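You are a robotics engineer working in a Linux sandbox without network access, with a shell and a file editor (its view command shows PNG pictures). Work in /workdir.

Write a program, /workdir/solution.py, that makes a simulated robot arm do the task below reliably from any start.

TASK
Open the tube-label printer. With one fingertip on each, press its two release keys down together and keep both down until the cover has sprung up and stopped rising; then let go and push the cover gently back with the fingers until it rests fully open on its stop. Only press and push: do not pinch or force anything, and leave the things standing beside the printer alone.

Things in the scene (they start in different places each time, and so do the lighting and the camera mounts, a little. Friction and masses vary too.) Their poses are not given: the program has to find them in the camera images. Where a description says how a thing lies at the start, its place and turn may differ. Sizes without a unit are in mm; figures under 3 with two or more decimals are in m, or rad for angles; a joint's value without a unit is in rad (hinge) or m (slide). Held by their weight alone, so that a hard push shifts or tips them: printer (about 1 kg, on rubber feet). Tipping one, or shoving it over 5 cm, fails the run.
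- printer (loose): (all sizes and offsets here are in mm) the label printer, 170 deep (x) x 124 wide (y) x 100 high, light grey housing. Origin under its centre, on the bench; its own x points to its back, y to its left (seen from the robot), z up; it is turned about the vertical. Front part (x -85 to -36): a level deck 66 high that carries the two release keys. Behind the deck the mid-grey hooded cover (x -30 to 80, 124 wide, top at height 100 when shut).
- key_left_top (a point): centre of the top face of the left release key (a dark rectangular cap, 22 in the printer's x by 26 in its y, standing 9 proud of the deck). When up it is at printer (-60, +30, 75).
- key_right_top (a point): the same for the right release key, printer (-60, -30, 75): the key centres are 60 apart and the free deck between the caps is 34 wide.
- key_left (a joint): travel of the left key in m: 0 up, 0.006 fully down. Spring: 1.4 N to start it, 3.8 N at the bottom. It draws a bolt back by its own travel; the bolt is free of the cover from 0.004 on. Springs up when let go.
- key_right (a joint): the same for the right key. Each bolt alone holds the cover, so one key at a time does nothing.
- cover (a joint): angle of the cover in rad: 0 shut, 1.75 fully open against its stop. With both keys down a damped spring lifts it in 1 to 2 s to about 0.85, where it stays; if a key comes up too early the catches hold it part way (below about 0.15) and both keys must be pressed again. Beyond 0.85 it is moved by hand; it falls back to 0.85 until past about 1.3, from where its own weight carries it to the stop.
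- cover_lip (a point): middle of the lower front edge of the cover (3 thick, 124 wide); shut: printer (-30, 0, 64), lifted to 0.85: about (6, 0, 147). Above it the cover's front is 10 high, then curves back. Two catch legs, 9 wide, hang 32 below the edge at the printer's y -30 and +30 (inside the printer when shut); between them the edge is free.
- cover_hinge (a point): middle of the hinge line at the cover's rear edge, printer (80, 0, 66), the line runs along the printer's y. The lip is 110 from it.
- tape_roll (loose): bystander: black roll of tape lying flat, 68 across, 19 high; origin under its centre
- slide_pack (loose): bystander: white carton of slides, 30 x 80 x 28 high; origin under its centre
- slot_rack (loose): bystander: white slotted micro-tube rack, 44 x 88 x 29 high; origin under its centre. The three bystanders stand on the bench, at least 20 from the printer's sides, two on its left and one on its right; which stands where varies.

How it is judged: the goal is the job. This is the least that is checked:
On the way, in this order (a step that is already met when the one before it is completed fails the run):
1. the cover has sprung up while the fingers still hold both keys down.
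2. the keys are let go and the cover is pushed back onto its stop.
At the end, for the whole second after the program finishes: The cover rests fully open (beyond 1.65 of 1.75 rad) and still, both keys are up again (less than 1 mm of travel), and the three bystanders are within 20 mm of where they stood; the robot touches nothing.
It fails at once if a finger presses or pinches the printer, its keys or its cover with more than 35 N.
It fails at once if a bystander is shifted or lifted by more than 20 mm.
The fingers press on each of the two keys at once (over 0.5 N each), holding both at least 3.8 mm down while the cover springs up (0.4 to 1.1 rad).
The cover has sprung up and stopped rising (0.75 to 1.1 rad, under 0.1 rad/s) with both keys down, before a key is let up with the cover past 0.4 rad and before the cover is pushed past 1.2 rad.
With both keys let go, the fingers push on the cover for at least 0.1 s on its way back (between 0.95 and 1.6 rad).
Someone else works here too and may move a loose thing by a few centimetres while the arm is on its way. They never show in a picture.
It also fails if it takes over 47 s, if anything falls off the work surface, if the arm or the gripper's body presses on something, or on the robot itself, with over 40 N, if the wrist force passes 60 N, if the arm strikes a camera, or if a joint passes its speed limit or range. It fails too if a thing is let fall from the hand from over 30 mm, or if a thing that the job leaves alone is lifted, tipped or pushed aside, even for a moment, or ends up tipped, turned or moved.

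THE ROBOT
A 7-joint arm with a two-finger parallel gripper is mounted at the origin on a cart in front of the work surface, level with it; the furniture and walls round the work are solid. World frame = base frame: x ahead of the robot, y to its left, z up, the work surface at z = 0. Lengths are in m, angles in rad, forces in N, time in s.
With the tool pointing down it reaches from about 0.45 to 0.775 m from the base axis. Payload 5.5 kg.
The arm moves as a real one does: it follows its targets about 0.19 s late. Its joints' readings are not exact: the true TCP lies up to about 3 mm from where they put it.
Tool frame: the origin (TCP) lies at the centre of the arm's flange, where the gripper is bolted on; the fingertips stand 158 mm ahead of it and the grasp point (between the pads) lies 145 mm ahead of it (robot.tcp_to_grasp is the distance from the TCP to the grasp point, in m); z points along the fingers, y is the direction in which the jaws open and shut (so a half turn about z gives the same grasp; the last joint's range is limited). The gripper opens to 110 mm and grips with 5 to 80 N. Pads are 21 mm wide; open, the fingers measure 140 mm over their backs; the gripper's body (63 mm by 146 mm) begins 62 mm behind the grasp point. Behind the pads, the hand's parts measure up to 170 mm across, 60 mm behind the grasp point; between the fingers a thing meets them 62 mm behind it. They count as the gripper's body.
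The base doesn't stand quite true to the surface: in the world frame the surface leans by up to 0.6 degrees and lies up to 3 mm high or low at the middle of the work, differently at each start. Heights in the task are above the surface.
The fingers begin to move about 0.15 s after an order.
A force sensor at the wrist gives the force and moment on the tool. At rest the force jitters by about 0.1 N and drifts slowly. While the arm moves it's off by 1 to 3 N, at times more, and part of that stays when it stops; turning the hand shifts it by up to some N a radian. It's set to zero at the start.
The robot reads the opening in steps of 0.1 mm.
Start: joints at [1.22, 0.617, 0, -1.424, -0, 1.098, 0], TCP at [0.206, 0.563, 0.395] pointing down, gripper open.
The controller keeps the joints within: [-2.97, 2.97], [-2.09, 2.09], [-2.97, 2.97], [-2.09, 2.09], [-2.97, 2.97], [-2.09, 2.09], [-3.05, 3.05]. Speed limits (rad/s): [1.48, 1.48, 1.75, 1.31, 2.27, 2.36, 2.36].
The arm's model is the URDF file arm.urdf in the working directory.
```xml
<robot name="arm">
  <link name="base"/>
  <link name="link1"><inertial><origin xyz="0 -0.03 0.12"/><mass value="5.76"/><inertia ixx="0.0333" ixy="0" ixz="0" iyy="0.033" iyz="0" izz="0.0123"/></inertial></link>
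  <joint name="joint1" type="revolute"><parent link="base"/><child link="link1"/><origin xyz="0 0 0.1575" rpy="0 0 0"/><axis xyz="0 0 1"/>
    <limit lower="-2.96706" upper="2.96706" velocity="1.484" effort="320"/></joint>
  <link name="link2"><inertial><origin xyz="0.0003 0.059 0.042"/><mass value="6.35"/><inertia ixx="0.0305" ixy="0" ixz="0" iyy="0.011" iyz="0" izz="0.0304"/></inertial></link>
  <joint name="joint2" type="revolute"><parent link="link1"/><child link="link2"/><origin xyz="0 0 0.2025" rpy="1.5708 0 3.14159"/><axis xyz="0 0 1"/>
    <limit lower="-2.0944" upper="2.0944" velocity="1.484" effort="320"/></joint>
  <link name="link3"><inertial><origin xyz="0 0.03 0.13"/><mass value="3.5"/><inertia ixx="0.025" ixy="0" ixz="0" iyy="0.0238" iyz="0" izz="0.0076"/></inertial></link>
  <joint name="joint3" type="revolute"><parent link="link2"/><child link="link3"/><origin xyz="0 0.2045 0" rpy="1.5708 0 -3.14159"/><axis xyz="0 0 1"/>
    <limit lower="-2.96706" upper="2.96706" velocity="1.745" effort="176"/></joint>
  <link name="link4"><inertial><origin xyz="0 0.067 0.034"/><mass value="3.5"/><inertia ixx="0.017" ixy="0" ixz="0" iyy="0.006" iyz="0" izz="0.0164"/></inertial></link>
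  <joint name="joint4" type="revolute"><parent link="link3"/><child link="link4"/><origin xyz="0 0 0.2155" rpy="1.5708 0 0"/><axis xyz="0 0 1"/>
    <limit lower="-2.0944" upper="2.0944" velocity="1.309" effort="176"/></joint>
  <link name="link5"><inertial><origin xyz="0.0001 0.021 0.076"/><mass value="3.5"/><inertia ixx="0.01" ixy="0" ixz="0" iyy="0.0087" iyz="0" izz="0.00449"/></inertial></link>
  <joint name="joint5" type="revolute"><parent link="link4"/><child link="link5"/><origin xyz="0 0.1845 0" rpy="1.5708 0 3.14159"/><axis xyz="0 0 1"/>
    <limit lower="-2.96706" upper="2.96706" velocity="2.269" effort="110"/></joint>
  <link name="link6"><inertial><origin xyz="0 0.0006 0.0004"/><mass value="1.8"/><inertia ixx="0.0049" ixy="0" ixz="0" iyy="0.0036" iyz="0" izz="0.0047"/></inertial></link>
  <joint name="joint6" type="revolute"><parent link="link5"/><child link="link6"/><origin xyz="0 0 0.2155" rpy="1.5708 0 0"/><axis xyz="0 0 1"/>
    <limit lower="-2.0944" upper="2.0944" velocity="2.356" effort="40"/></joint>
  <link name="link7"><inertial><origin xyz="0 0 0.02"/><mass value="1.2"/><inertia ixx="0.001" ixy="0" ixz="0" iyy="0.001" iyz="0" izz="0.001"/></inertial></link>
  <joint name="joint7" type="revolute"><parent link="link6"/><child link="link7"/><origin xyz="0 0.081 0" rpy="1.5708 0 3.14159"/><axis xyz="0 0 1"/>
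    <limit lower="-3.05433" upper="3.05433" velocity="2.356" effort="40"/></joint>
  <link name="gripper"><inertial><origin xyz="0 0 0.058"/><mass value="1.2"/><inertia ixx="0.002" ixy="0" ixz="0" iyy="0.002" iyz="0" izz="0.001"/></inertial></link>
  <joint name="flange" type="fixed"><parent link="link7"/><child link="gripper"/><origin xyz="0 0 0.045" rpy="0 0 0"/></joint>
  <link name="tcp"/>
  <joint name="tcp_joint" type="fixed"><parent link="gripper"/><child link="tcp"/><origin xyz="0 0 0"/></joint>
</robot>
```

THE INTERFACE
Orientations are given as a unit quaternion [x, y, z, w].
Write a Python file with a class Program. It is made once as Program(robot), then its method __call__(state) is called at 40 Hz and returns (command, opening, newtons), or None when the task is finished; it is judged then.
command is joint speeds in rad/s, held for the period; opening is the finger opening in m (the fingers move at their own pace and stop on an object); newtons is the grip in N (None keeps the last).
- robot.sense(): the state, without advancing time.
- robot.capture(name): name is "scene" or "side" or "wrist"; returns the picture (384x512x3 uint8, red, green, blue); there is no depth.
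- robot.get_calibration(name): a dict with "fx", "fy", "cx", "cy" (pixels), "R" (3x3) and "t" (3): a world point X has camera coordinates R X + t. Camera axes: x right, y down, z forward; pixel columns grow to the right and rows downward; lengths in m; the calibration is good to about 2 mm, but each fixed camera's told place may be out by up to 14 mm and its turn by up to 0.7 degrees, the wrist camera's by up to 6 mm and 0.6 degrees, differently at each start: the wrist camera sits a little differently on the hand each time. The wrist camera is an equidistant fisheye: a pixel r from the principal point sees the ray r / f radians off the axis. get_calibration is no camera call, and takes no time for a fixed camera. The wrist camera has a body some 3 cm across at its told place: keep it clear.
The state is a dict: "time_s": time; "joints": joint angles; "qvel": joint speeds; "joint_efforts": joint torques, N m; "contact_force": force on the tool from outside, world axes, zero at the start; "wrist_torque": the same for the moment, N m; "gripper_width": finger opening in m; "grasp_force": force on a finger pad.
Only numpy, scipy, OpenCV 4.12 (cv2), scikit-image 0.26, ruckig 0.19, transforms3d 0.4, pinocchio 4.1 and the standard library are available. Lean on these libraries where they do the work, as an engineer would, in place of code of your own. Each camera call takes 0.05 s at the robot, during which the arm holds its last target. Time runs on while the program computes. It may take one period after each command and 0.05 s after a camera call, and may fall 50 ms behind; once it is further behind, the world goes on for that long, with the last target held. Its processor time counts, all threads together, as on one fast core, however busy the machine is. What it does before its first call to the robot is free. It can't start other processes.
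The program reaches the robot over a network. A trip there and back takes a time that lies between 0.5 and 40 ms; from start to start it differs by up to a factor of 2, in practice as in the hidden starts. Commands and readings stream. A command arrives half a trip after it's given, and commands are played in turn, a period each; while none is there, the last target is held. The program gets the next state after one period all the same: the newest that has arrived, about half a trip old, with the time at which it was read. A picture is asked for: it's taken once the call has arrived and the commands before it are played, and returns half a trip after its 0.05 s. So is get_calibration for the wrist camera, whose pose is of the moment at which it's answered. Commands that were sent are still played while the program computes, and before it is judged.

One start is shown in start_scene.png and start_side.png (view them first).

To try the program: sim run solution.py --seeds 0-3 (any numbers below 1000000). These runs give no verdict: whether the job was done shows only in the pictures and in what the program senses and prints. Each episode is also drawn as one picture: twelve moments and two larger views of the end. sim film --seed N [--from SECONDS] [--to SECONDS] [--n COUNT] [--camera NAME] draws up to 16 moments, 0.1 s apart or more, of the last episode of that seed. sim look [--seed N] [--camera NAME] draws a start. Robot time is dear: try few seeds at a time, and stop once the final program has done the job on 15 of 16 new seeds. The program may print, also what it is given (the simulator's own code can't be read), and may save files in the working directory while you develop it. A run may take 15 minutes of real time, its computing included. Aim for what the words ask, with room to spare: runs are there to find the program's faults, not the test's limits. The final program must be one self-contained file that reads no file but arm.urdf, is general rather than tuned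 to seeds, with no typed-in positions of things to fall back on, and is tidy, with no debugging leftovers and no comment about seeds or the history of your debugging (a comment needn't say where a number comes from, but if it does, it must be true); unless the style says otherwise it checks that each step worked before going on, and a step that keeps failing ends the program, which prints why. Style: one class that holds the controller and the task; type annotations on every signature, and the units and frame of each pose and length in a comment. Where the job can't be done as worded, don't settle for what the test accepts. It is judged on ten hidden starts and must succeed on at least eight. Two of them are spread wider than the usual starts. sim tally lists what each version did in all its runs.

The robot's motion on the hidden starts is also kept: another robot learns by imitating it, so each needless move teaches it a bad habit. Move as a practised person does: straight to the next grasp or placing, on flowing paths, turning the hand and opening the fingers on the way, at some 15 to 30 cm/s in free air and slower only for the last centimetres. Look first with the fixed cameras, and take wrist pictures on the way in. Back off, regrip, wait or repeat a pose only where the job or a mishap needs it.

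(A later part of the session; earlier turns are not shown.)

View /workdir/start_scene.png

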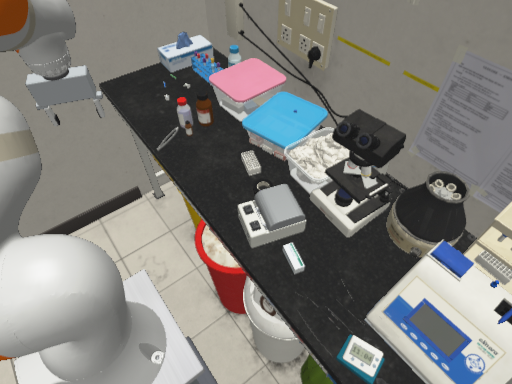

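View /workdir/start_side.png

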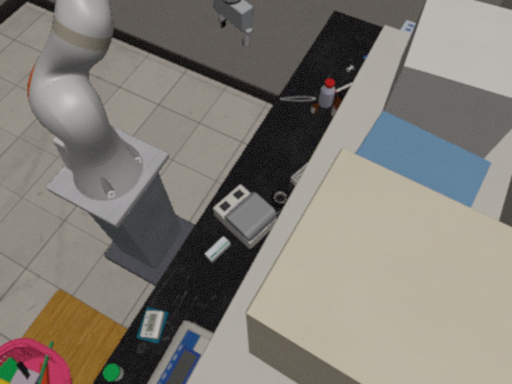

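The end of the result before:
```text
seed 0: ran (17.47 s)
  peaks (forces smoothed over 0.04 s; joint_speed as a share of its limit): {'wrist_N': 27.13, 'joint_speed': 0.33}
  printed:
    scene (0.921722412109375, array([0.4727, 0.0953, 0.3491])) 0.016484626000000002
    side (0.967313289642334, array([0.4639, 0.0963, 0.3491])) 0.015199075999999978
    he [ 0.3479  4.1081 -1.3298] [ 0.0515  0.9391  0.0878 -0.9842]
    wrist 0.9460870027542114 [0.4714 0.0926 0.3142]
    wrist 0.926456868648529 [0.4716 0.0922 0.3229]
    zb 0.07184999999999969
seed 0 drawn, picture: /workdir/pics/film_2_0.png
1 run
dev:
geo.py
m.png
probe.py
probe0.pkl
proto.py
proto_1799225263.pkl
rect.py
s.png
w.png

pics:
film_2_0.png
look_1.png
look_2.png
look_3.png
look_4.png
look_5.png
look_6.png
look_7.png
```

View /workdir/pics/film_2_0.png

```bash
cd /workdir; cat > dev/an.py <<'E'
import pickle,cv2,numpy as np,pinocchio as pin,glob
np.set_printoptions(precision=4,suppress=True,linewidth=200)
d=pickle.load(open(sorted(glob.glob('dev/proto_*.pkl'))[-1],'rb'))
m=pin.buildModelFromUrdf('arm.urdf'); D=m.createData()
def tip(q):
    pin.framesForwardKinematics(m,D,q); T=D.oMf[m.getFrameId('tcp')]; return T.translation+.158*T.rotation[:,2]
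for i,(st,q,ph) in enumerate(d['log']):
    if ph in('down','press') or i%4==0: print(i,ph,'%.3f'%st['time_s'],tip(q)*1e3,(tip(st['joints'])*1e3).round(2),st['contact_force'].round(2),st['wrist_torque'].round(2),round(st['gripper_width'],4))
W=[]
for j,(n,im,a,b,ph,i) in enumerate(d['pics']):
    if n=='wrist':
        x=im[...,::-1].copy(); cv2.putText(x,f"{j} {ph} {a['time_s']:.3f} {b['time_s']:.3f}",(5,370),0,.8,(0,255,255),2); W.append(cv2.resize(x,None,fx=.6,fy=.6,interpolation=cv2.INTER_AREA))
while len(W)%6: W.append(0*W[0])
cv2.imwrite('dev/m.png',np.vstack([np.hstack(W[i:i+6]) for i in range(0,len(W),6)]))
E
python dev/an.py
```

View /workdir/dev/m.png

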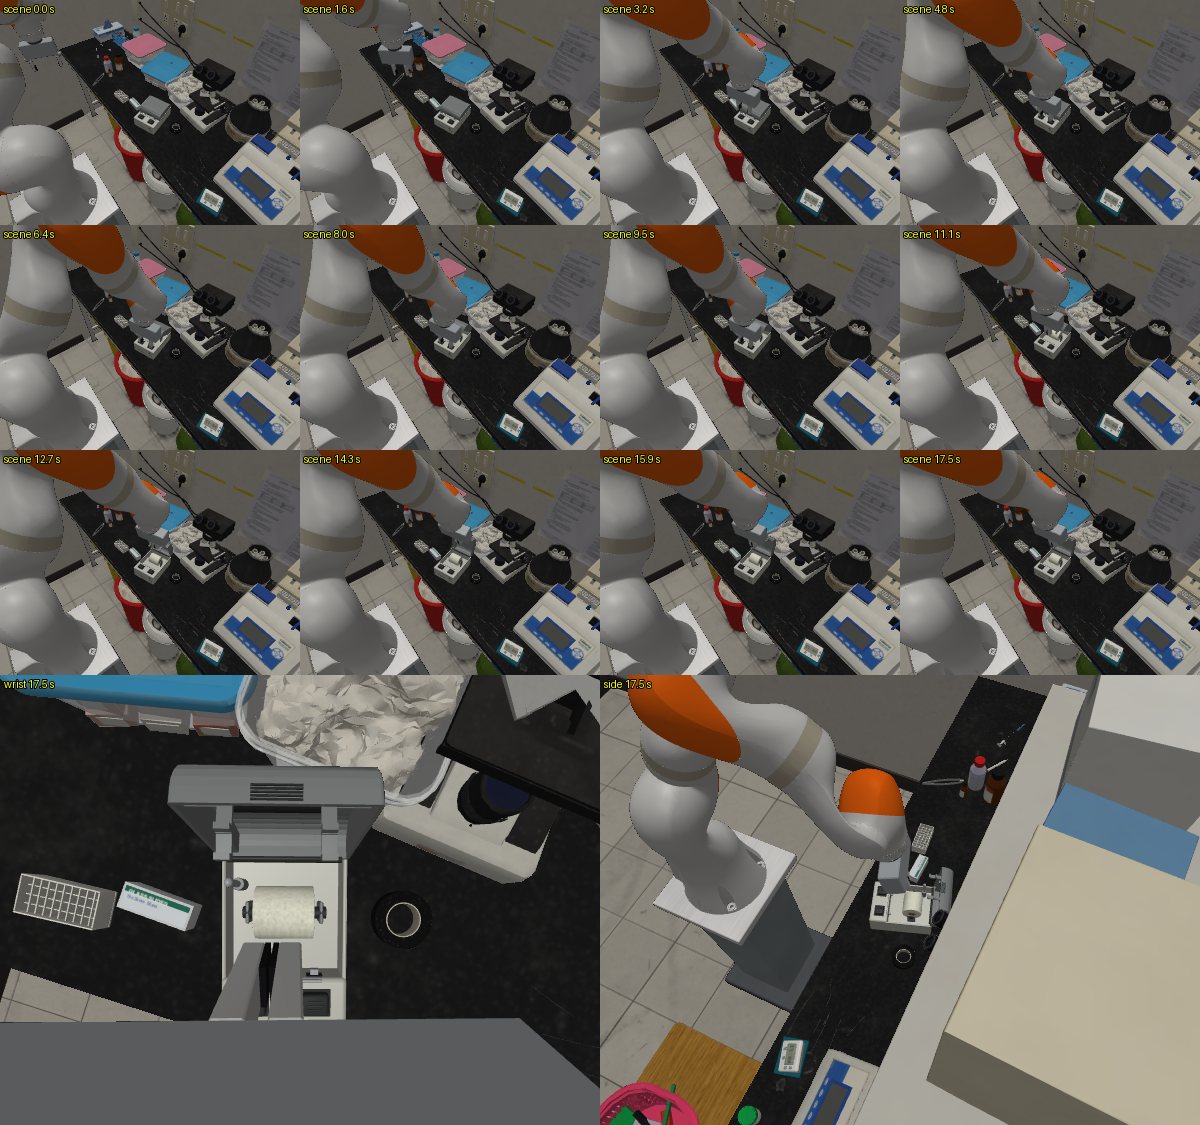

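```text
0 approach 0.000 [207.318  562.8077 236.9706] [206.19 563.51 237.02] [0. 0. 0.] [-0. -0. -0.] 0.1105
4 approach 0.250 [211.8109 560.0167 236.7813] [206.43 563.32 236.99] [-0.56  0.35 -0.03] [ 0.03  0.04 -0.  ] 0.1105
8 approach 0.350 [219.328  555.2318 236.4566] [208.42 562.12 236.93] [-0.39  1.17  0.49] [0.02 0.03 0.  ] 0.1014
12 approach 0.450 [232.8865 546.1857 235.8414] [212.62 559.48 236.75] [-0.79  0.87  0.6 ] [ 0.04  0.07 -0.01] 0.065
16 approach 0.550 [251.0483 533.2007 234.9535] [220.96 554.08 236.32] [-1.37  1.31 -1.1 ] [0.06 0.07 0.  ] 0.0475
20 approach 0.650 [272.606  516.3028 233.7827] [234.13 545.32 235.75] [-1.61  2.32  0.16] [0.07 0.08 0.  ] 0.0453
24 approach 0.750 [293.7628 498.0123 232.489 ] [251.62 532.74 234.86] [-2.69 -0.37  0.98] [0.05 0.04 0.  ] 0.045
28 approach 0.850 [313.9918 478.7086 231.0855] [271.57 517.18 233.79] [ 0.01 -0.84  0.22] [0.04 0.   0.  ] 0.045
32 approach 0.950 [333.2339 458.4294 229.5598] [292.06 499.61 232.55] [-0.63 -0.67 -0.98] [ 0.03 -0.01  0.  ] 0.045
36 approach 1.050 [351.4209 437.2091 227.8959] [312.13 480.64 231.16] [0.13 0.64 0.49] [ 0.02 -0.01 -0.  ] 0.045
40 approach 1.150 [368.4949 415.096  226.0759] [331.39 460.53 229.66] [1.   0.51 0.  ] [ 0.02 -0.01  0.  ] 0.045
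44 approach 1.250 [384.4095 392.1491 224.08  ] [349.64 439.47 227.98] [-0.14  0.53  0.05] [ 0.02 -0.02 -0.  ] 0.045
48 approach 1.350 [399.101  368.4188 221.8803] [366.82 417.46 226.17] [-0.34  1.61 -1.85] [ 0.01 -0.03  0.01] 0.045
52 approach 1.500 [412.5205 343.9692 219.4446] [389.7  384.02 223.25] [ 2.27 -0.92 -0.25] [-0.12 -0.11 -0.  ] 0.045
56 approach 1.600 [424.6117 318.8648 216.7298] [400.71 365.72 221.53] [-0.12  2.04  0.68] [0.07 0.01 0.  ] 0.045
60 approach 1.700 [435.3258 293.1801 213.6802] [412.32 344.45 219.39] [ 0.2   0.83 -0.05] [ 0.05 -0.    0.  ] 0.045
64 approach 1.850 [444.6189 266.9988 210.2213] [427.41 312.65 215.9 ] [ 0.86  0.34 -0.42] [ 0.05 -0.    0.01] 0.045
68 approach 1.950 [452.4402 240.4135 206.2437] [435.78 292.14 213.38] [ 1.77  0.76 -0.42] [ 0.06 -0.01  0.01] 0.045
72 approach 2.100 [458.7594 213.5401 201.5922] [447.82 256.95 208.53] [ 0.9  -2.03  0.76] [-0.15 -0.06 -0.  ] 0.045
76 approach 2.200 [463.5399 186.5273 196.0111] [453.4  237.05 205.48] [-1.09  0.4   0.51] [ 0.07 -0.    0.  ] 0.045
80 approach 2.300 [466.7634 159.6063 189.0529] [458.73 213.95 201.24] [0.43 1.78 1.34] [ 0.04 -0.02  0.  ] 0.045
84 approach 2.458 [468.4392 133.2763 179.8049] [464.7  178.85 193.7 ] [ 0.06  0.69 -0.13] [ 0.05 -0.01  0.  ] 0.045
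88 approach 2.558 [468.7226 111.8629 168.023 ] [467.02 158.34 187.79] [0.26 0.48 1.43] [ 0.04 -0.02  0.  ] 0.045
92 approach 2.708 [468.4428  99.5368 154.4378] [468.74 126.45 174.46] [ 0.18 -1.51 -1.65] [-0.15 -0.02  0.  ] 0.045
96 approach 2.808 [468.3062  96.0873 142.5122] [468.9  112.64 165.57] [ 0.78 -1.19  0.26] [-0.07 -0.02  0.01] 0.045
100 approach 2.908 [468.2952  95.8357 136.0289] [468.72 103.39 154.78] [ 0.79 -1.8  -0.46] [-0.08 -0.01 -0.  ] 0.045
104 approach 3.058 [468.2951  95.8348 135.    ] [468.44  97.61 142.17] [ 0.48 -0.54 -0.14] [-0.02 -0.01  0.  ] 0.045
108 approach 3.158 [468.2951  95.8348 135.    ] [468.28  96.49 137.97] [ 0.07 -0.44 -0.9 ] [-0.02 -0.01 -0.  ] 0.045
112 approach 3.258 [468.2951  95.8348 135.    ] [468.25  96.05 136.11] [ 0.55 -0.17 -0.18] [-0.01 -0.02 -0.  ] 0.045
116 approach 3.358 [468.2951  95.8348 135.    ] [468.28  95.92 135.43] [ 0.26 -0.37 -0.14] [-0.01 -0.01  0.  ] 0.045
120 approach 3.458 [468.2951  95.8348 135.    ] [468.27  95.86 135.15] [ 0.23 -0.11  0.19] [-0.   -0.01  0.01] 0.045
124 approach 3.558 [468.2951  95.8348 135.    ] [468.25  95.84 135.04] [ 0.24 -0.21  0.11] [-0.   -0.    0.01] 0.045
127 down 3.633 [468.3097  95.8187 134.7879] [468.28  95.82 135.03] [ 0.11 -0.16 -0.21] [-0.01 -0.    0.01] 0.045
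128 down 3.808 [468.3465  95.7778 134.2524] [468.29  95.82 135.02] [ 0.15 -0.2  -0.17] [-0.   -0.02 -0.  ] 0.045
129 down 3.833 [468.4105  95.7068 133.321 ] [468.28  95.83 134.99] [ 0.17 -0.25  0.08] [-0.   -0.01  0.  ] 0.045
130 down 3.858 [468.5002  95.6072 132.0145] [468.27  95.83 134.99] [ 0.22 -0.18  0.29] [-0.01 -0.01  0.01] 0.045
131 down 3.883 [468.6155  95.4792 130.3363] [468.29  95.81 134.94] [ 0.29 -0.18  0.39] [-0.01 -0.   -0.  ] 0.045
132 down 3.908 [468.7506  95.3291 128.3682] [468.33  95.82 134.8 ] [ 0.41 -0.01  0.42] [-0.   -0.01  0.  ] 0.045
133 down 3.933 [468.8873  95.1774 126.3786] [468.35  95.77 134.53] [-0.03  0.05  0.39] [0.   0.01 0.  ] 0.045
134 down 3.958 [469.0239  95.0257 124.3891] [468.39  95.74 134.09] [0.16 0.11 0.76] [ 0.   -0.    0.01] 0.045
135 down 3.983 [469.1606  94.874  122.3995] [468.45  95.72 133.47] [-0.1  -0.04  1.25] [ 0.01 -0.01 -0.  ] 0.045
136 down 4.008 [469.2972  94.7222 120.41  ] [468.54  95.68 132.63] [0.23 0.41 0.8 ] [-0.   -0.01 -0.  ] 0.045
137 down 4.083 [469.4339  94.5705 118.4204] [468.77  95.41 129.09] [ 0.54 -0.79 -0.15] [-0.   -0.02  0.  ] 0.045
138 down 4.108 [469.5705  94.4188 116.4309] [468.81  95.27 127.87] [ 0.59 -0.3   0.07] [-0.01 -0.01 -0.  ] 0.045
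139 down 4.133 [469.7072  94.2671 114.4413] [468.88  95.18 126.73] [ 0.37 -1.52  0.13] [-0.01 -0.01  0.  ] 0.045
140 down 4.158 [469.8439  94.1154 112.4518] [468.95  95.11 125.52] [ 0.43 -1.38  0.1 ] [-0.01 -0.01  0.  ] 0.045
141 down 4.183 [469.9805  93.9637 110.4622] [469.06  95.01 124.24] [ 0.55 -0.98  0.47] [ 0.   -0.01  0.  ] 0.045
142 down 4.208 [470.1172  93.8119 108.4727] [469.17  94.9  122.85] [ 0.83 -0.38  0.81] [-0.01 -0.01 -0.01] 0.045
143 down 4.233 [470.2538  93.6602 106.4831] [469.3   94.81 121.37] [ 0.37 -0.75  0.8 ] [-0.01 -0.01  0.01] 0.045
144 down 4.258 [470.3905  93.5085 104.4936] [469.4   94.68 119.76] [ 0.58 -0.77  0.96] [-0.01 -0.02  0.01] 0.045
145 down 4.283 [470.5271  93.3568 102.504 ] [469.53  94.56 118.1 ] [ 0.4  -0.21  0.3 ] [-0.01 -0.01  0.01] 0.045
146 down 4.308 [470.6638  93.2051 100.5145] [469.64  94.42 116.36] [ 0.44 -0.06 -0.09] [-0.   -0.01  0.  ] 0.045
147 down 4.383 [470.8004  93.0534  98.5249] [469.98  94.   110.99] [-0.51  0.33 -0.75] [-0.01 -0.02  0.  ] 0.045
148 down 4.408 [470.9371  92.9016  96.5354] [470.08  93.89 109.43] [-0.24  0.4  -0.25] [-0.   -0.01  0.01] 0.045
149 down 4.433 [471.0737  92.7499  94.5458] [470.15  93.75 107.94] [-0.19 -0.09 -0.1 ] [-0.   -0.01 -0.  ] 0.045
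150 down 4.458 [471.2104  92.5982  92.5563] [470.26  93.66 106.51] [ 0.82  0.21 -0.39] [-0.01 -0.01  0.  ] 0.045
151 down 4.483 [471.3405  92.4537  90.6611] [470.37  93.54 105.02] [ 0.29  0.18 -0.11] [-0.01 -0.01  0.  ] 0.045
152 down 4.508 [471.4462  92.3363  89.1223] [470.46  93.43 103.48] [ 0.61 -0.15  0.13] [-0.   -0.01  0.01] 0.045
153 down 4.533 [471.5264  92.2474  87.9555] [470.64  93.29 101.89] [ 0.68  0.48 -0.18] [-0.01 -0.02  0.01] 0.045
154 down 4.558 [471.5804  92.1874  87.1687] [470.73  93.18 100.19] [ 0.81  0.65 -0.37] [ 0.   -0.01  0.  ] 0.045
155 down 4.583 [471.592   92.1745  87.    ] [470.86  93.07  98.5 ] [ 0.64 -0.3  -0.25] [-0.01 -0.01  0.  ] 0.045
156 press 4.608 [471.592   92.1745  86.625 ] [470.95  92.93  96.82] [ 0.63  0.03 -0.12] [-0.01 -0.01  0.  ] 0.045
157 press 4.633 [471.592   92.1745  86.25  ] [471.07  92.78  95.21] [ 0.88 -0.01 -0.67] [-0.01 -0.01  0.  ] 0.045
158 press 4.658 [471.592   92.1745  85.875 ] [471.14  92.72  93.74] [ 0.69 -0.73 -0.79] [-0.01 -0.    0.  ] 0.045
159 press 4.683 [471.592   92.1745  85.5   ] [471.16  92.56  92.4 ] [-0.01 -1.23 -0.19] [-0.01 -0.01  0.01] 0.045
160 press 4.708 [471.592   92.1745  85.125 ] [471.24  92.5   91.27] [ 0.12 -0.7  -0.25] [-0.   -0.01 -0.  ] 0.045
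161 press 4.733 [471.592   92.1745  84.75  ] [471.31  92.41  90.27] [ 0.7  -0.58 -0.02] [-0.01 -0.01 -0.  ] 0.045
162 press 4.758 [471.592   92.1745  84.375 ] [471.36  92.35  89.39] [ 0.17 -0.58 -0.19] [-0.   -0.01  0.  ] 0.045
163 press 4.783 [471.592   92.1745  84.    ] [471.4   92.34  88.62] [ 0.18 -0.52 -0.56] [-0.01 -0.02 -0.  ] 0.045
164 press 4.808 [471.592   92.1745  83.625 ] [471.43  92.29  87.91] [ 0.2  -0.66 -0.43] [-0.01 -0.01  0.01] 0.045
165 press 4.833 [471.592   92.1745  83.25  ] [471.45  92.24  87.3 ] [ 0.37 -0.33 -0.41] [-0.01 -0.01  0.  ] 0.045
166 press 4.858 [471.592   92.1745  82.875 ] [471.47  92.24  86.71] [ 0.52 -0.49 -0.28] [-0.01 -0.02  0.  ] 0.045
167 press 4.883 [471.592   92.1745  82.5   ] [471.51  92.23  86.19] [ 0.47 -0.51  0.09] [-0.01 -0.01  0.  ] 0.045
168 press 4.908 [471.592   92.1745  82.125 ] [471.52  92.19  85.7 ] [ 0.75 -0.31 -0.04] [-0.  0.  0.] 0.045
169 press 4.933 [471.592   92.1745  81.75  ] [471.51  92.22  85.23] [0.65 0.2  0.04] [ 0.   -0.01  0.  ] 0.045
170 press 4.958 [471.592   92.1745  81.375 ] [471.55  92.16  84.8 ] [ 0.42 -0.14  0.03] [ 0.   -0.01  0.01] 0.045
171 press 4.983 [471.592   92.1745  81.    ] [471.55  92.17  84.37] [ 0.66 -0.15  0.05] [-0.02 -0.    0.01] 0.045
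172 press 5.008 [471.592   92.1745  80.625 ] [471.54  92.15  83.92] [ 0.6  -0.44 -0.02] [ 0.   -0.01  0.  ] 0.045
173 press 5.033 [471.592   92.1745  80.25  ] [471.56  92.18  83.54] [ 0.41 -0.31 -0.17] [-0.   -0.03  0.  ] 0.045
174 press 5.058 [471.592   92.1745  79.875 ] [471.56  92.17  83.12] [ 0.31 -0.45 -0.28] [-0.01 -0.02  0.  ] 0.045
175 press 5.083 [471.592   92.1745  79.5   ] [471.57  92.16  82.74] [ 0.36 -0.29 -0.26] [-0.01 -0.02  0.01] 0.045
176 press 5.108 [471.592   92.1745  79.125 ] [471.57  92.17  82.34] [-0.05 -0.33 -0.2 ] [-0.01 -0.01  0.  ] 0.045
177 press 5.133 [471.592   92.1745  78.75  ] [471.57  92.18  81.95] [-0.17 -0.4  -0.47] [-0.01 -0.01  0.  ] 0.045
178 press 5.158 [471.592   92.1745  78.375 ] [471.56  92.18  81.56] [-0.2  -0.56 -0.49] [-0.01 -0.01 -0.  ] 0.045
179 press 5.183 [471.592   92.1745  78.    ] [471.58  92.18  81.19] [ 0.31 -0.68 -0.22] [-0.01 -0.01  0.  ] 0.045
180 press 5.208 [471.592   92.1745  77.625 ] [471.54  92.16  80.78] [ 0.39 -0.62 -0.15] [-0.01 -0.01  0.  ] 0.045
181 press 5.233 [471.592   92.1745  77.25  ] [471.54  92.16  80.41] [ 0.44 -0.59  0.1 ] [-0.01 -0.01 -0.01] 0.045
182 press 5.258 [471.592   92.1745  76.875 ] [471.58  92.16  80.02] [ 0.4  -0.51  0.24] [-0.01 -0.01  0.  ] 0.045
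183 press 5.283 [471.592   92.1745  76.5   ] [471.56  92.16  79.67] [ 0.56 -0.45 -0.02] [-0.01 -0.    0.  ] 0.045
184 press 5.308 [471.592   92.1745  76.125 ] [471.57  92.18  79.29] [ 0.46 -0.52 -0.27] [-0.   -0.01  0.  ] 0.045
185 press 5.333 [471.592   92.1745  75.75  ] [471.57  92.18  78.9 ] [ 0.39 -0.28 -0.12] [-0.01 -0.02  0.01] 0.045
186 press 5.358 [471.592   92.1745  75.675 ] [471.58  92.17  78.54] [-0.04 -0.07  2.31] [0.06 0.07 0.01] 0.045
187 press 5.383 [471.592   92.1745  75.6   ] [471.57  92.18  78.18] [-0.46 -0.2   3.84] [-0.01  0.15  0.02] 0.045
188 press 5.408 [471.592   92.1745  75.525 ] [471.59  92.15  77.83] [-0.78  0.07  3.71] [0.   0.16 0.02] 0.045
189 press 5.433 [471.592   92.1745  75.45  ] [471.59  92.15  77.48] [-0.65 -0.21  4.15] [0.01 0.16 0.02] 0.045
190 press 5.458 [471.592   92.1745  75.375 ] [471.59  92.2   77.16] [-0.88 -0.51  4.54] [-0.    0.18  0.02] 0.045
191 press 5.483 [471.592   92.1745  75.3   ] [471.61  92.18  76.89] [-0.77 -0.47  4.69] [-0.    0.18  0.02] 0.045
192 press 5.508 [471.592   92.1745  75.225 ] [471.58  92.15  76.62] [-0.83 -0.52  4.96] [-0.01  0.2   0.02] 0.045
193 press 5.533 [471.592   92.1745  75.15  ] [471.57  92.15  76.4 ] [-0.68 -0.39  5.05] [0.   0.2  0.02] 0.045
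194 press 5.558 [471.592   92.1745  75.075 ] [471.59  92.18  76.23] [-0.61 -0.29  5.15] [-0.01  0.19  0.02] 0.045
195 press 5.583 [471.592   92.1745  75.    ] [471.61  92.19  76.04] [-0.33 -0.11  2.71] [0.08 0.11 0.02] 0.045
196 press 5.608 [471.592   92.1745  74.925 ] [471.59  92.17  75.88] [-0.24 -0.01  3.2 ] [0.06 0.13 0.02] 0.045
197 press 5.633 [471.592   92.1745  74.85  ] [471.59  92.17  75.76] [-0.61 -0.09  3.51] [0.05 0.13 0.02] 0.045
198 press 5.658 [471.592   92.1745  74.775 ] [471.58  92.17  75.62] [-0.29 -0.09  3.79] [0.05 0.15 0.02] 0.045
199 press 5.683 [471.592   92.1745  74.7   ] [471.59  92.15  75.52] [-0.3  -0.04  4.11] [0.06 0.16 0.01] 0.045
200 press 5.708 [471.592   92.1745  74.625 ] [471.58  92.21  75.41] [-0.44 -0.4   4.21] [0.05 0.17 0.02] 0.045
201 press 5.733 [471.592   92.1745  74.55  ] [471.59  92.18  75.31] [-0.36 -0.3   4.42] [0.05 0.17 0.02] 0.045
202 press 5.758 [471.592   92.1745  74.475 ] [471.59  92.14  75.24] [-0.53 -0.35  4.38] [0.04 0.18 0.02] 0.045
203 press 5.783 [471.592   92.1745  74.4   ] [471.57  92.18  75.14] [-0.56 -0.41  4.3 ] [0.05 0.18 0.02] 0.045
204 press 5.808 [471.592   92.1745  74.325 ] [471.59  92.18  75.06] [-0.51 -0.03  4.4 ] [0.05 0.19 0.02] 0.045
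205 press 5.833 [471.592   92.1745  74.25  ] [471.57  92.18  74.96] [-0.84 -0.33  5.29] [0.01 0.23 0.02] 0.045
206 press 5.858 [471.592   92.1745  74.175 ] [471.6   92.2   74.92] [-0.88 -0.16  5.44] [0.02 0.23 0.01] 0.045
207 press 5.883 [471.592   92.1745  74.1   ] [471.6   92.19  74.84] [-0.9  -0.34  5.62] [0.02 0.24 0.02] 0.045
208 press 5.908 [471.592   92.1745  74.025 ] [471.6   92.16  74.76] [-0.9  -0.21  5.47] [0.02 0.24 0.01] 0.045
209 press 5.933 [471.592   92.1745  73.95  ] [471.6   92.2   74.67] [-0.77 -0.01  5.62] [0.01 0.25 0.02] 0.045
210 press 5.958 [471.592   92.1745  73.875 ] [471.6   92.19  74.61] [-0.94 -0.07  5.52] [0.03 0.24 0.02] 0.045
211 press 5.983 [471.592   92.1745  73.8   ] [471.6   92.17  74.54] [-0.99 -0.2   5.82] [0.03 0.26 0.02] 0.045
212 press 6.008 [471.592   92.1745  73.725 ] [471.59  92.2   74.45] [-1.03 -0.04  5.86] [0.03 0.25 0.01] 0.045
213 press 6.033 [471.592   92.1745  73.65  ] [471.61  92.16  74.39] [-0.94 -0.21  5.87] [0.03 0.25 0.01] 0.045
214 press 6.058 [471.592   92.1745  73.575 ] [471.6   92.23  74.31] [-0.97 -0.13  5.94] [0.03 0.26 0.02] 0.045
215 press 6.083 [471.592   92.1745  73.5   ] [471.57  92.19  74.21] [-1.03 -0.    5.9 ] [0.03 0.26 0.02] 0.045
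216 press 6.108 [471.592   92.1745  73.425 ] [471.59  92.19  74.14] [-1.06 -0.18  6.09] [0.03 0.26 0.01] 0.045
217 press 6.133 [471.592   92.1745  73.35  ] [471.58  92.2   74.07] [-1.22 -0.18  6.06] [0.03 0.26 0.02] 0.045
218 press 6.158 [471.592   92.1745  73.275 ] [471.58  92.17  73.99] [-1.16 -0.11  6.29] [0.03 0.27 0.02] 0.045
219 press 6.183 [471.592   92.1745  73.2   ] [471.59  92.21  73.93] [-1.19 -0.19  6.24] [0.03 0.28 0.01] 0.045
220 press 6.208 [471.592   92.1745  73.125 ] [471.61  92.19  73.87] [-1.26 -0.21  6.19] [0.03 0.28 0.02] 0.045
221 press 6.233 [471.592   92.1745  73.05  ] [471.61  92.19  73.79] [-1.28 -0.2   6.38] [0.04 0.28 0.02] 0.045
222 press 6.258 [471.592   92.1745  72.975 ] [471.59  92.18  73.7 ] [-1.29 -0.21  6.37] [0.03 0.28 0.02] 0.045
223 press 6.283 [471.592   92.1745  72.9   ] [471.58  92.22  73.63] [-1.5  -0.15  6.42] [0.03 0.28 0.01] 0.045
224 press 6.308 [471.592   92.1745  72.825 ] [471.59  92.22  73.55] [-1.37 -0.24  6.31] [0.04 0.29 0.02] 0.045
225 press 6.333 [471.592   92.1745  72.75  ] [471.59  92.18  73.47] [-1.26 -0.23  6.64] [0.03 0.29 0.02] 0.045
226 press 6.358 [471.592   92.1745  72.675 ] [471.57  92.2   73.38] [-1.19 -0.15  6.53] [0.03 0.29 0.02] 0.045
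227 press 6.383 [471.592   92.1745  72.6   ] [471.59  92.2   73.34] [-1.22 -0.11  6.58] [0.03 0.29 0.02] 0.045
228 press 6.408 [471.592   92.1745  72.525 ] [471.58  92.21  73.25] [-1.2  -0.06  6.64] [0.04 0.29 0.01] 0.045
229 press 6.433 [471.592   92.1745  72.45  ] [471.61  92.15  73.2 ] [-1.38 -0.16  6.76] [0.04 0.3  0.01] 0.045
230 press 6.458 [471.592   92.1745  72.375 ] [471.6   92.19  73.1 ] [-1.27 -0.19  6.74] [0.03 0.3  0.02] 0.045
231 press 6.483 [471.592   92.1745  72.3   ] [471.6   92.19  73.03] [-1.43 -0.11  6.88] [0.04 0.31 0.03] 0.045
232 press 6.508 [471.592   92.1745  72.225 ] [471.61  92.19  72.98] [-1.61 -0.24  6.96] [0.04 0.31 0.02] 0.045
233 press 6.533 [471.592   92.1745  72.15  ] [471.61  92.23  72.91] [-1.44 -0.28  7.13] [0.04 0.31 0.02] 0.045
234 press 6.558 [471.592   92.1745  72.075 ] [471.61  92.2   72.83] [-1.52 -0.4   6.93] [0.05 0.31 0.02] 0.045
235 press 6.583 [471.592   92.1745  72.    ] [471.61  92.18  72.74] [-1.36 -0.16  7.18] [0.04 0.32 0.02] 0.045
236 press 6.608 [471.592   92.1745  71.925 ] [471.62  92.21  72.68] [-1.66 -0.04  8.62] [0.09 0.39 0.03] 0.045
237 press 6.633 [471.592   92.1745  71.85  ] [471.6   92.19  72.61] [-2.24 -0.15 11.  ] [0.12 0.51 0.02] 0.045
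240 held 6.758 [471.592   92.1745  71.85  ] [471.6   92.22  72.38] [-4.25 -0.73 19.66] [0.26 1.01 0.04] 0.045
244 held 6.908 [471.592   92.1745  71.85  ] [471.61  92.22  72.29] [-5.79 -0.93 24.7 ] [0.22 1.31 0.03] 0.045
248 held 7.008 [471.592   92.1745  71.85  ] [471.62  92.22  72.28] [-5.94 -1.16 25.87] [0.21 1.37 0.03] 0.045
252 held 7.158 [471.592   92.1745  71.85  ] [471.6   92.2   72.25] [-6.06 -1.02 26.21] [0.21 1.39 0.03] 0.045
256 held 7.308 [471.592   92.1745  71.85  ] [471.62  92.23  72.25] [-6.02 -1.07 26.18] [0.21 1.4  0.03] 0.045
260 held 7.458 [471.592   92.1745  71.85  ] [471.6   92.2   72.25] [-6.23 -1.06 26.4 ] [0.21 1.4  0.02] 0.045
264 held 7.608 [471.592   92.1745  71.85  ] [471.62  92.23  72.26] [-6.1  -1.07 26.29] [0.21 1.4  0.03] 0.045
268 held 7.708 [471.592   92.1745  71.85  ] [471.62  92.22  72.27] [-6.19 -1.13 26.32] [0.21 1.4  0.03] 0.045
272 held 7.858 [471.592   92.1745  71.85  ] [471.6   92.22  72.26] [-6.19 -1.16 26.29] [0.21 1.4  0.03] 0.045
276 held 8.017 [471.592   92.1745  71.85  ] [471.62  92.24  72.26] [-6.12 -1.18 26.43] [0.21 1.41 0.03] 0.045
280 held 8.167 [471.592   92.1745  71.85  ] [471.6   92.2   72.26] [-6.18 -1.09 26.31] [0.21 1.4  0.03] 0.045
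284 held 8.317 [471.592   92.1745  71.85  ] [471.61  92.23  72.27] [-6.08 -0.97 26.28] [0.2  1.4  0.03] 0.045
288 held 8.417 [471.592   92.1745  71.85  ] [471.64  92.2   72.26] [-6.08 -1.06 26.33] [0.22 1.4  0.03] 0.045
292 held 8.567 [471.592   92.1745  71.85  ] [471.63  92.21  72.26] [-6.1  -1.04 26.38] [0.21 1.41 0.03] 0.045
296 held 8.717 [471.592   92.1745  71.85  ] [471.62  92.22  72.26] [-6.13 -1.16 26.41] [0.21 1.41 0.02] 0.045
300 held 8.867 [471.592   92.1745  71.85  ] [471.6   92.2   72.26] [-6.2  -1.09 26.27] [0.22 1.41 0.03] 0.045
304 held 9.017 [471.592   92.1745  71.85  ] [471.6   92.21  72.26] [-6.12 -1.05 26.44] [0.21 1.4  0.03] 0.045
308 lift 9.117 [471.592   92.1745  72.0432] [471.62  92.21  72.28] [-6.15 -1.19 26.22] [0.22 1.41 0.03] 0.045
312 lift 9.317 [471.592   92.1745  76.5377] [471.6   92.21  72.32] [-5.56 -1.03 22.65] [0.22 1.3  0.03] 0.045
316 lift 9.417 [471.592   92.1745  86.0165] [471.56  92.18  73.57] [-0.89 -0.15  5.43] [0.04 0.22 0.01] 0.045
320 lift 9.517 [471.592   92.1745  94.9362] [471.54  92.17  78.43] [-0.42 -0.24  0.86] [-0.03  0.06  0.02] 0.045
324 lift 9.617 [471.592   92.1745  98.3078] [471.57  92.18  85.94] [ 1.38 -0.26  0.56] [-0.01 -0.01  0.  ] 0.045
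328 lift 9.717 [472.4802  92.4717  99.7549] [471.68  92.17  92.55] [-0.18 -0.41  0.32] [ 0.   -0.02  0.01] 0.045
332 lift 9.817 [476.414   93.7879 105.9771] [471.91  92.27  96.45] [ 0.25 -0.3  -0.45] [-0.01  0.    0.01] 0.045
336 lift 9.917 [481.6743  95.548  114.2976] [473.46  92.82 100.44] [-0.29  0.04 -1.14] [-0.03  0.02  0.  ] 0.0191
340 lift 10.017 [486.9016  97.297  122.5658] [476.95  93.99 106.48] [-0.31  0.48 -1.3 ] [-0.    0.01 -0.  ] 0.004
344 lift 10.117 [490.1268  98.3761 127.6672] [481.53  95.48 113.83] [ 1.09 -0.29 -0.74] [-0.01 -0.    0.  ] 0.0022
348 lift 10.217 [490.5585  98.5206 128.35  ] [485.95  96.95 120.82] [-0.16  0.32  0.58] [-0.   -0.01  0.01] 0.002
352 lift 10.317 [490.5585  98.5206 128.35  ] [488.68  97.86 125.21] [ 0.57 -0.55  0.44] [-0.01 -0.02  0.  ] 0.002
356 lift 10.417 [490.5585  98.5206 128.35  ] [489.84  98.25 127.14] [ 0.34 -0.01  0.51] [-0.01  0.    0.01] 0.002
360 lift 10.517 [490.5585  98.5206 128.35  ] [490.31  98.42 127.91] [ 0.37 -0.16 -0.01] [-0.01  0.01 -0.  ] 0.002
364 lift 10.617 [490.5585  98.5206 128.35  ] [490.45  98.49 128.18] [ 0.35 -0.22  0.11] [-0.01  0.01  0.  ] 0.002
368 lift 10.717 [490.5585  98.5206 128.35  ] [490.53  98.5  128.29] [ 0.35 -0.19  0.07] [-0.02  0.02  0.  ] 0.002
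372 push 10.867 [491.2618  98.7559 128.2385] [490.53  98.48 128.33] [ 0.34 -0.15  0.01] [-0.01  0.01  0.  ] 0.002
376 push 10.967 [496.1852 100.4033 127.458 ] [490.76  98.58 128.32] [ 0.01 -0.14  0.05] [-0.01  0.04  0.  ] 0.002
380 push 11.067 [501.8119 102.2859 126.5661] [492.69  99.24 128.01] [ 0.38 -0.28 -0.25] [-0.02  0.05 -0.  ] 0.002
384 push 11.217 [507.4386 104.1686 125.6741] [498.04 101.02 127.15] [-0.52  0.25 -0.76] [-0.03  0.06  0.01] 0.002
388 push 11.317 [513.0653 106.0513 124.7821] [502.24 102.4  126.47] [-0.47 -0.8   0.27] [-0.04  0.07  0.  ] 0.002
392 push 11.467 [518.6558 107.9218 124.0093] [509.58 104.9  125.32] [ 0.44 -0.44 -0.95] [-0.04  0.08 -0.  ] 0.002
396 push 11.567 [522.8321 109.3192 128.0833] [513.71 106.28 124.72] [ 0.03 -0.02 -0.44] [-0.06  0.11  0.  ] 0.002
400 push 11.667 [527.1997 110.7806 131.9279] [518.02 107.73 125.7 ] [ 0.26 -0.8   0.09] [-0.06  0.14  0.  ] 0.002
404 push 11.817 [531.7455 112.3016 135.5355] [523.79 109.61 129.33] [-0.21 -0.76  0.12] [-0.07  0.17  0.  ] 0.002
408 push 11.917 [536.4563 113.8778 138.8994] [527.34 110.85 132.06] [ 0.67 -0.7   0.27] [-0.11  0.25 -0.  ] 0.002
412 push 12.067 [541.3192 115.5049 142.0135] [533.51 112.88 136.68] [ 0.31 -0.56  0.16] [-0.13  0.27 -0.01] 0.002
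416 push 12.167 [546.3213 117.1786 144.8721] [537.08 114.05 139.15] [-0.07 -0.71 -0.56] [-0.14  0.3  -0.  ] 0.002
420 push 12.267 [551.4492 118.8943 147.4708] [541.28 115.47 141.8 ] [-0.24 -0.25 -0.14] [-0.17  0.32 -0.01] 0.002
424 push 12.417 [556.69   120.6479 149.8057] [547.57 117.59 145.35] [-0.63  0.39 -0.11] [-0.15  0.33 -0.01] 0.002
428 push 12.517 [562.0309 122.4349 151.8731] [551.68 119.02 147.39] [-0.02  0.45 -0.19] [-0.15  0.36 -0.01] 0.002
432 push 12.675 [567.4591 124.2512 153.6701] [558.99 121.47 150.54] [ 0.14 -0.47 -0.06] [-0.14  0.35 -0.  ] 0.002
436 push 12.775 [572.9619 126.0924 155.1939] [562.87 122.71 152.  ] [-0.02 -0.09 -0.43] [-0.15  0.39  0.01] 0.002
440 push 12.875 [578.5269 127.9544 156.4419] [567.45 124.28 153.48] [-0.23 -0.13  0.2 ] [-0.16  0.41  0.  ] 0.002
444 push 13.025 [584.1412 129.8329 157.4134] [574.31 126.54 155.35] [ 0.48 -1.08  0.1 ] [-0.16  0.44  0.01] 0.002
448 push 13.125 [589.7466 131.7085 158.103 ] [578.75 128.08 156.29] [-0.1  -0.27  0.89] [-0.17  0.46  0.  ] 0.002
452 push 13.275 [592.1422 132.51   158.3137] [586.15 130.53 157.53] [ 0.15  0.25 -0.56] [-0.17  0.46 -0.  ] 0.002
456 after 13.425 [592.1422 132.51   158.3137] [590.34 131.9  158.08] [0.52 0.23 0.52] [-0.17  0.49  0.01] 0.002
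460 after 13.575 [592.1422 132.51   158.3137] [591.71 132.35 158.26] [ 0.25 -0.21  0.  ] [-0.18  0.5   0.01] 0.002
464 after 13.725 [592.1422 132.51   158.3137] [592.01 132.49 158.28] [-0.05 -0.28  0.15] [-0.18  0.5  -0.01] 0.002
468 after 13.825 [592.1422 132.51   158.3137] [592.08 132.48 158.27] [ 0.17 -0.21  0.27] [-0.18  0.51  0.  ] 0.002
472 after 13.975 [592.1422 132.51   158.3137] [592.13 132.49 158.3 ] [ 0.07 -0.2   0.31] [-0.19  0.51  0.  ] 0.002
476 after 14.125 [592.1422 132.51   158.3137] [592.09 132.5  158.28] [ 0.17 -0.19  0.12] [-0.18  0.51 -0.  ] 0.002
480 after 14.275 [592.1422 132.51   158.3137] [592.12 132.5  158.3 ] [ 0.24 -0.21  0.25] [-0.17  0.51 -0.  ] 0.002
484 after 14.425 [592.1422 132.51   158.3137] [592.13 132.52 158.31] [ 0.23 -0.19  0.11] [-0.18  0.51  0.  ] 0.002
488 after 14.525 [592.1422 132.51   158.3137] [592.14 132.5  158.32] [ 0.1  -0.22  0.3 ] [-0.18  0.51  0.  ] 0.002
492 after 14.675 [592.1422 132.51   158.3137] [592.12 132.47 158.29] [ 0.21 -0.2   0.15] [-0.17  0.5   0.  ] 0.002
496 after 14.775 [589.5348 131.6376 159.5189] [592.12 132.49 158.32] [ 0.39 -0.24  0.22] [-0.19  0.5   0.  ] 0.002
500 after 14.875 [582.0097 129.1198 162.997 ] [591.29 132.21 158.66] [ 0.77 -0.42 -0.64] [-0.17  0.47  0.01] 0.002
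504 after 14.975 [573.3242 126.2136 167.0114] [587.73 131.03 160.23] [ 0.43  0.36 -0.27] [-0.18  0.48  0.  ] 0.002
508 after 15.075 [564.6387 123.3075 171.0259] [581.39 128.98 163.16] [0.29 0.42 0.51] [-0.17  0.46 -0.  ] 0.002
512 after 15.175 [555.9531 120.4013 175.0403] [573.72 126.4  166.78] [0.39 0.45 0.33] [-0.16  0.44 -0.  ] 0.002
516 after 15.275 [547.2676 117.4952 179.0548] [565.41 123.63 170.66] [ 0.62 -0.1  -0.26] [-0.16  0.43  0.01] 0.002
520 after 15.375 [540.1023 115.0977 182.3666] [556.84 120.79 174.59] [ 1.01 -0.85  0.49] [-0.15  0.39 -0.01] 0.002
524 after 15.475 [537.9746 114.3858 183.35  ] [548.69 118.01 178.42] [ 0.12 -0.42  0.43] [-0.13  0.39 -0.01] 0.002
528 after 15.575 [537.9746 114.3858 183.35  ] [542.84 116.02 181.21] [-0.34 -1.    0.83] [-0.14  0.37  0.  ] 0.002
532 after 15.675 [537.9746 114.3858 183.35  ] [539.89 115.01 182.49] [ 0.84 -0.34  0.2 ] [-0.12  0.35  0.  ] 0.002
536 after 15.775 [537.9746 114.3858 183.35  ] [538.71 114.62 183.04] [ 0.5  -0.    0.03] [-0.13  0.34  0.  ] 0.002
540 after 15.875 [537.9746 114.3858 183.35  ] [538.23 114.47 183.23] [ 0.49 -0.16  0.14] [-0.13  0.33  0.  ] 0.002
544 after 15.975 [537.9746 114.3858 183.35  ] [538.04 114.41 183.29] [0.32 0.12 0.1 ] [-0.12  0.33  0.01] 0.002
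```

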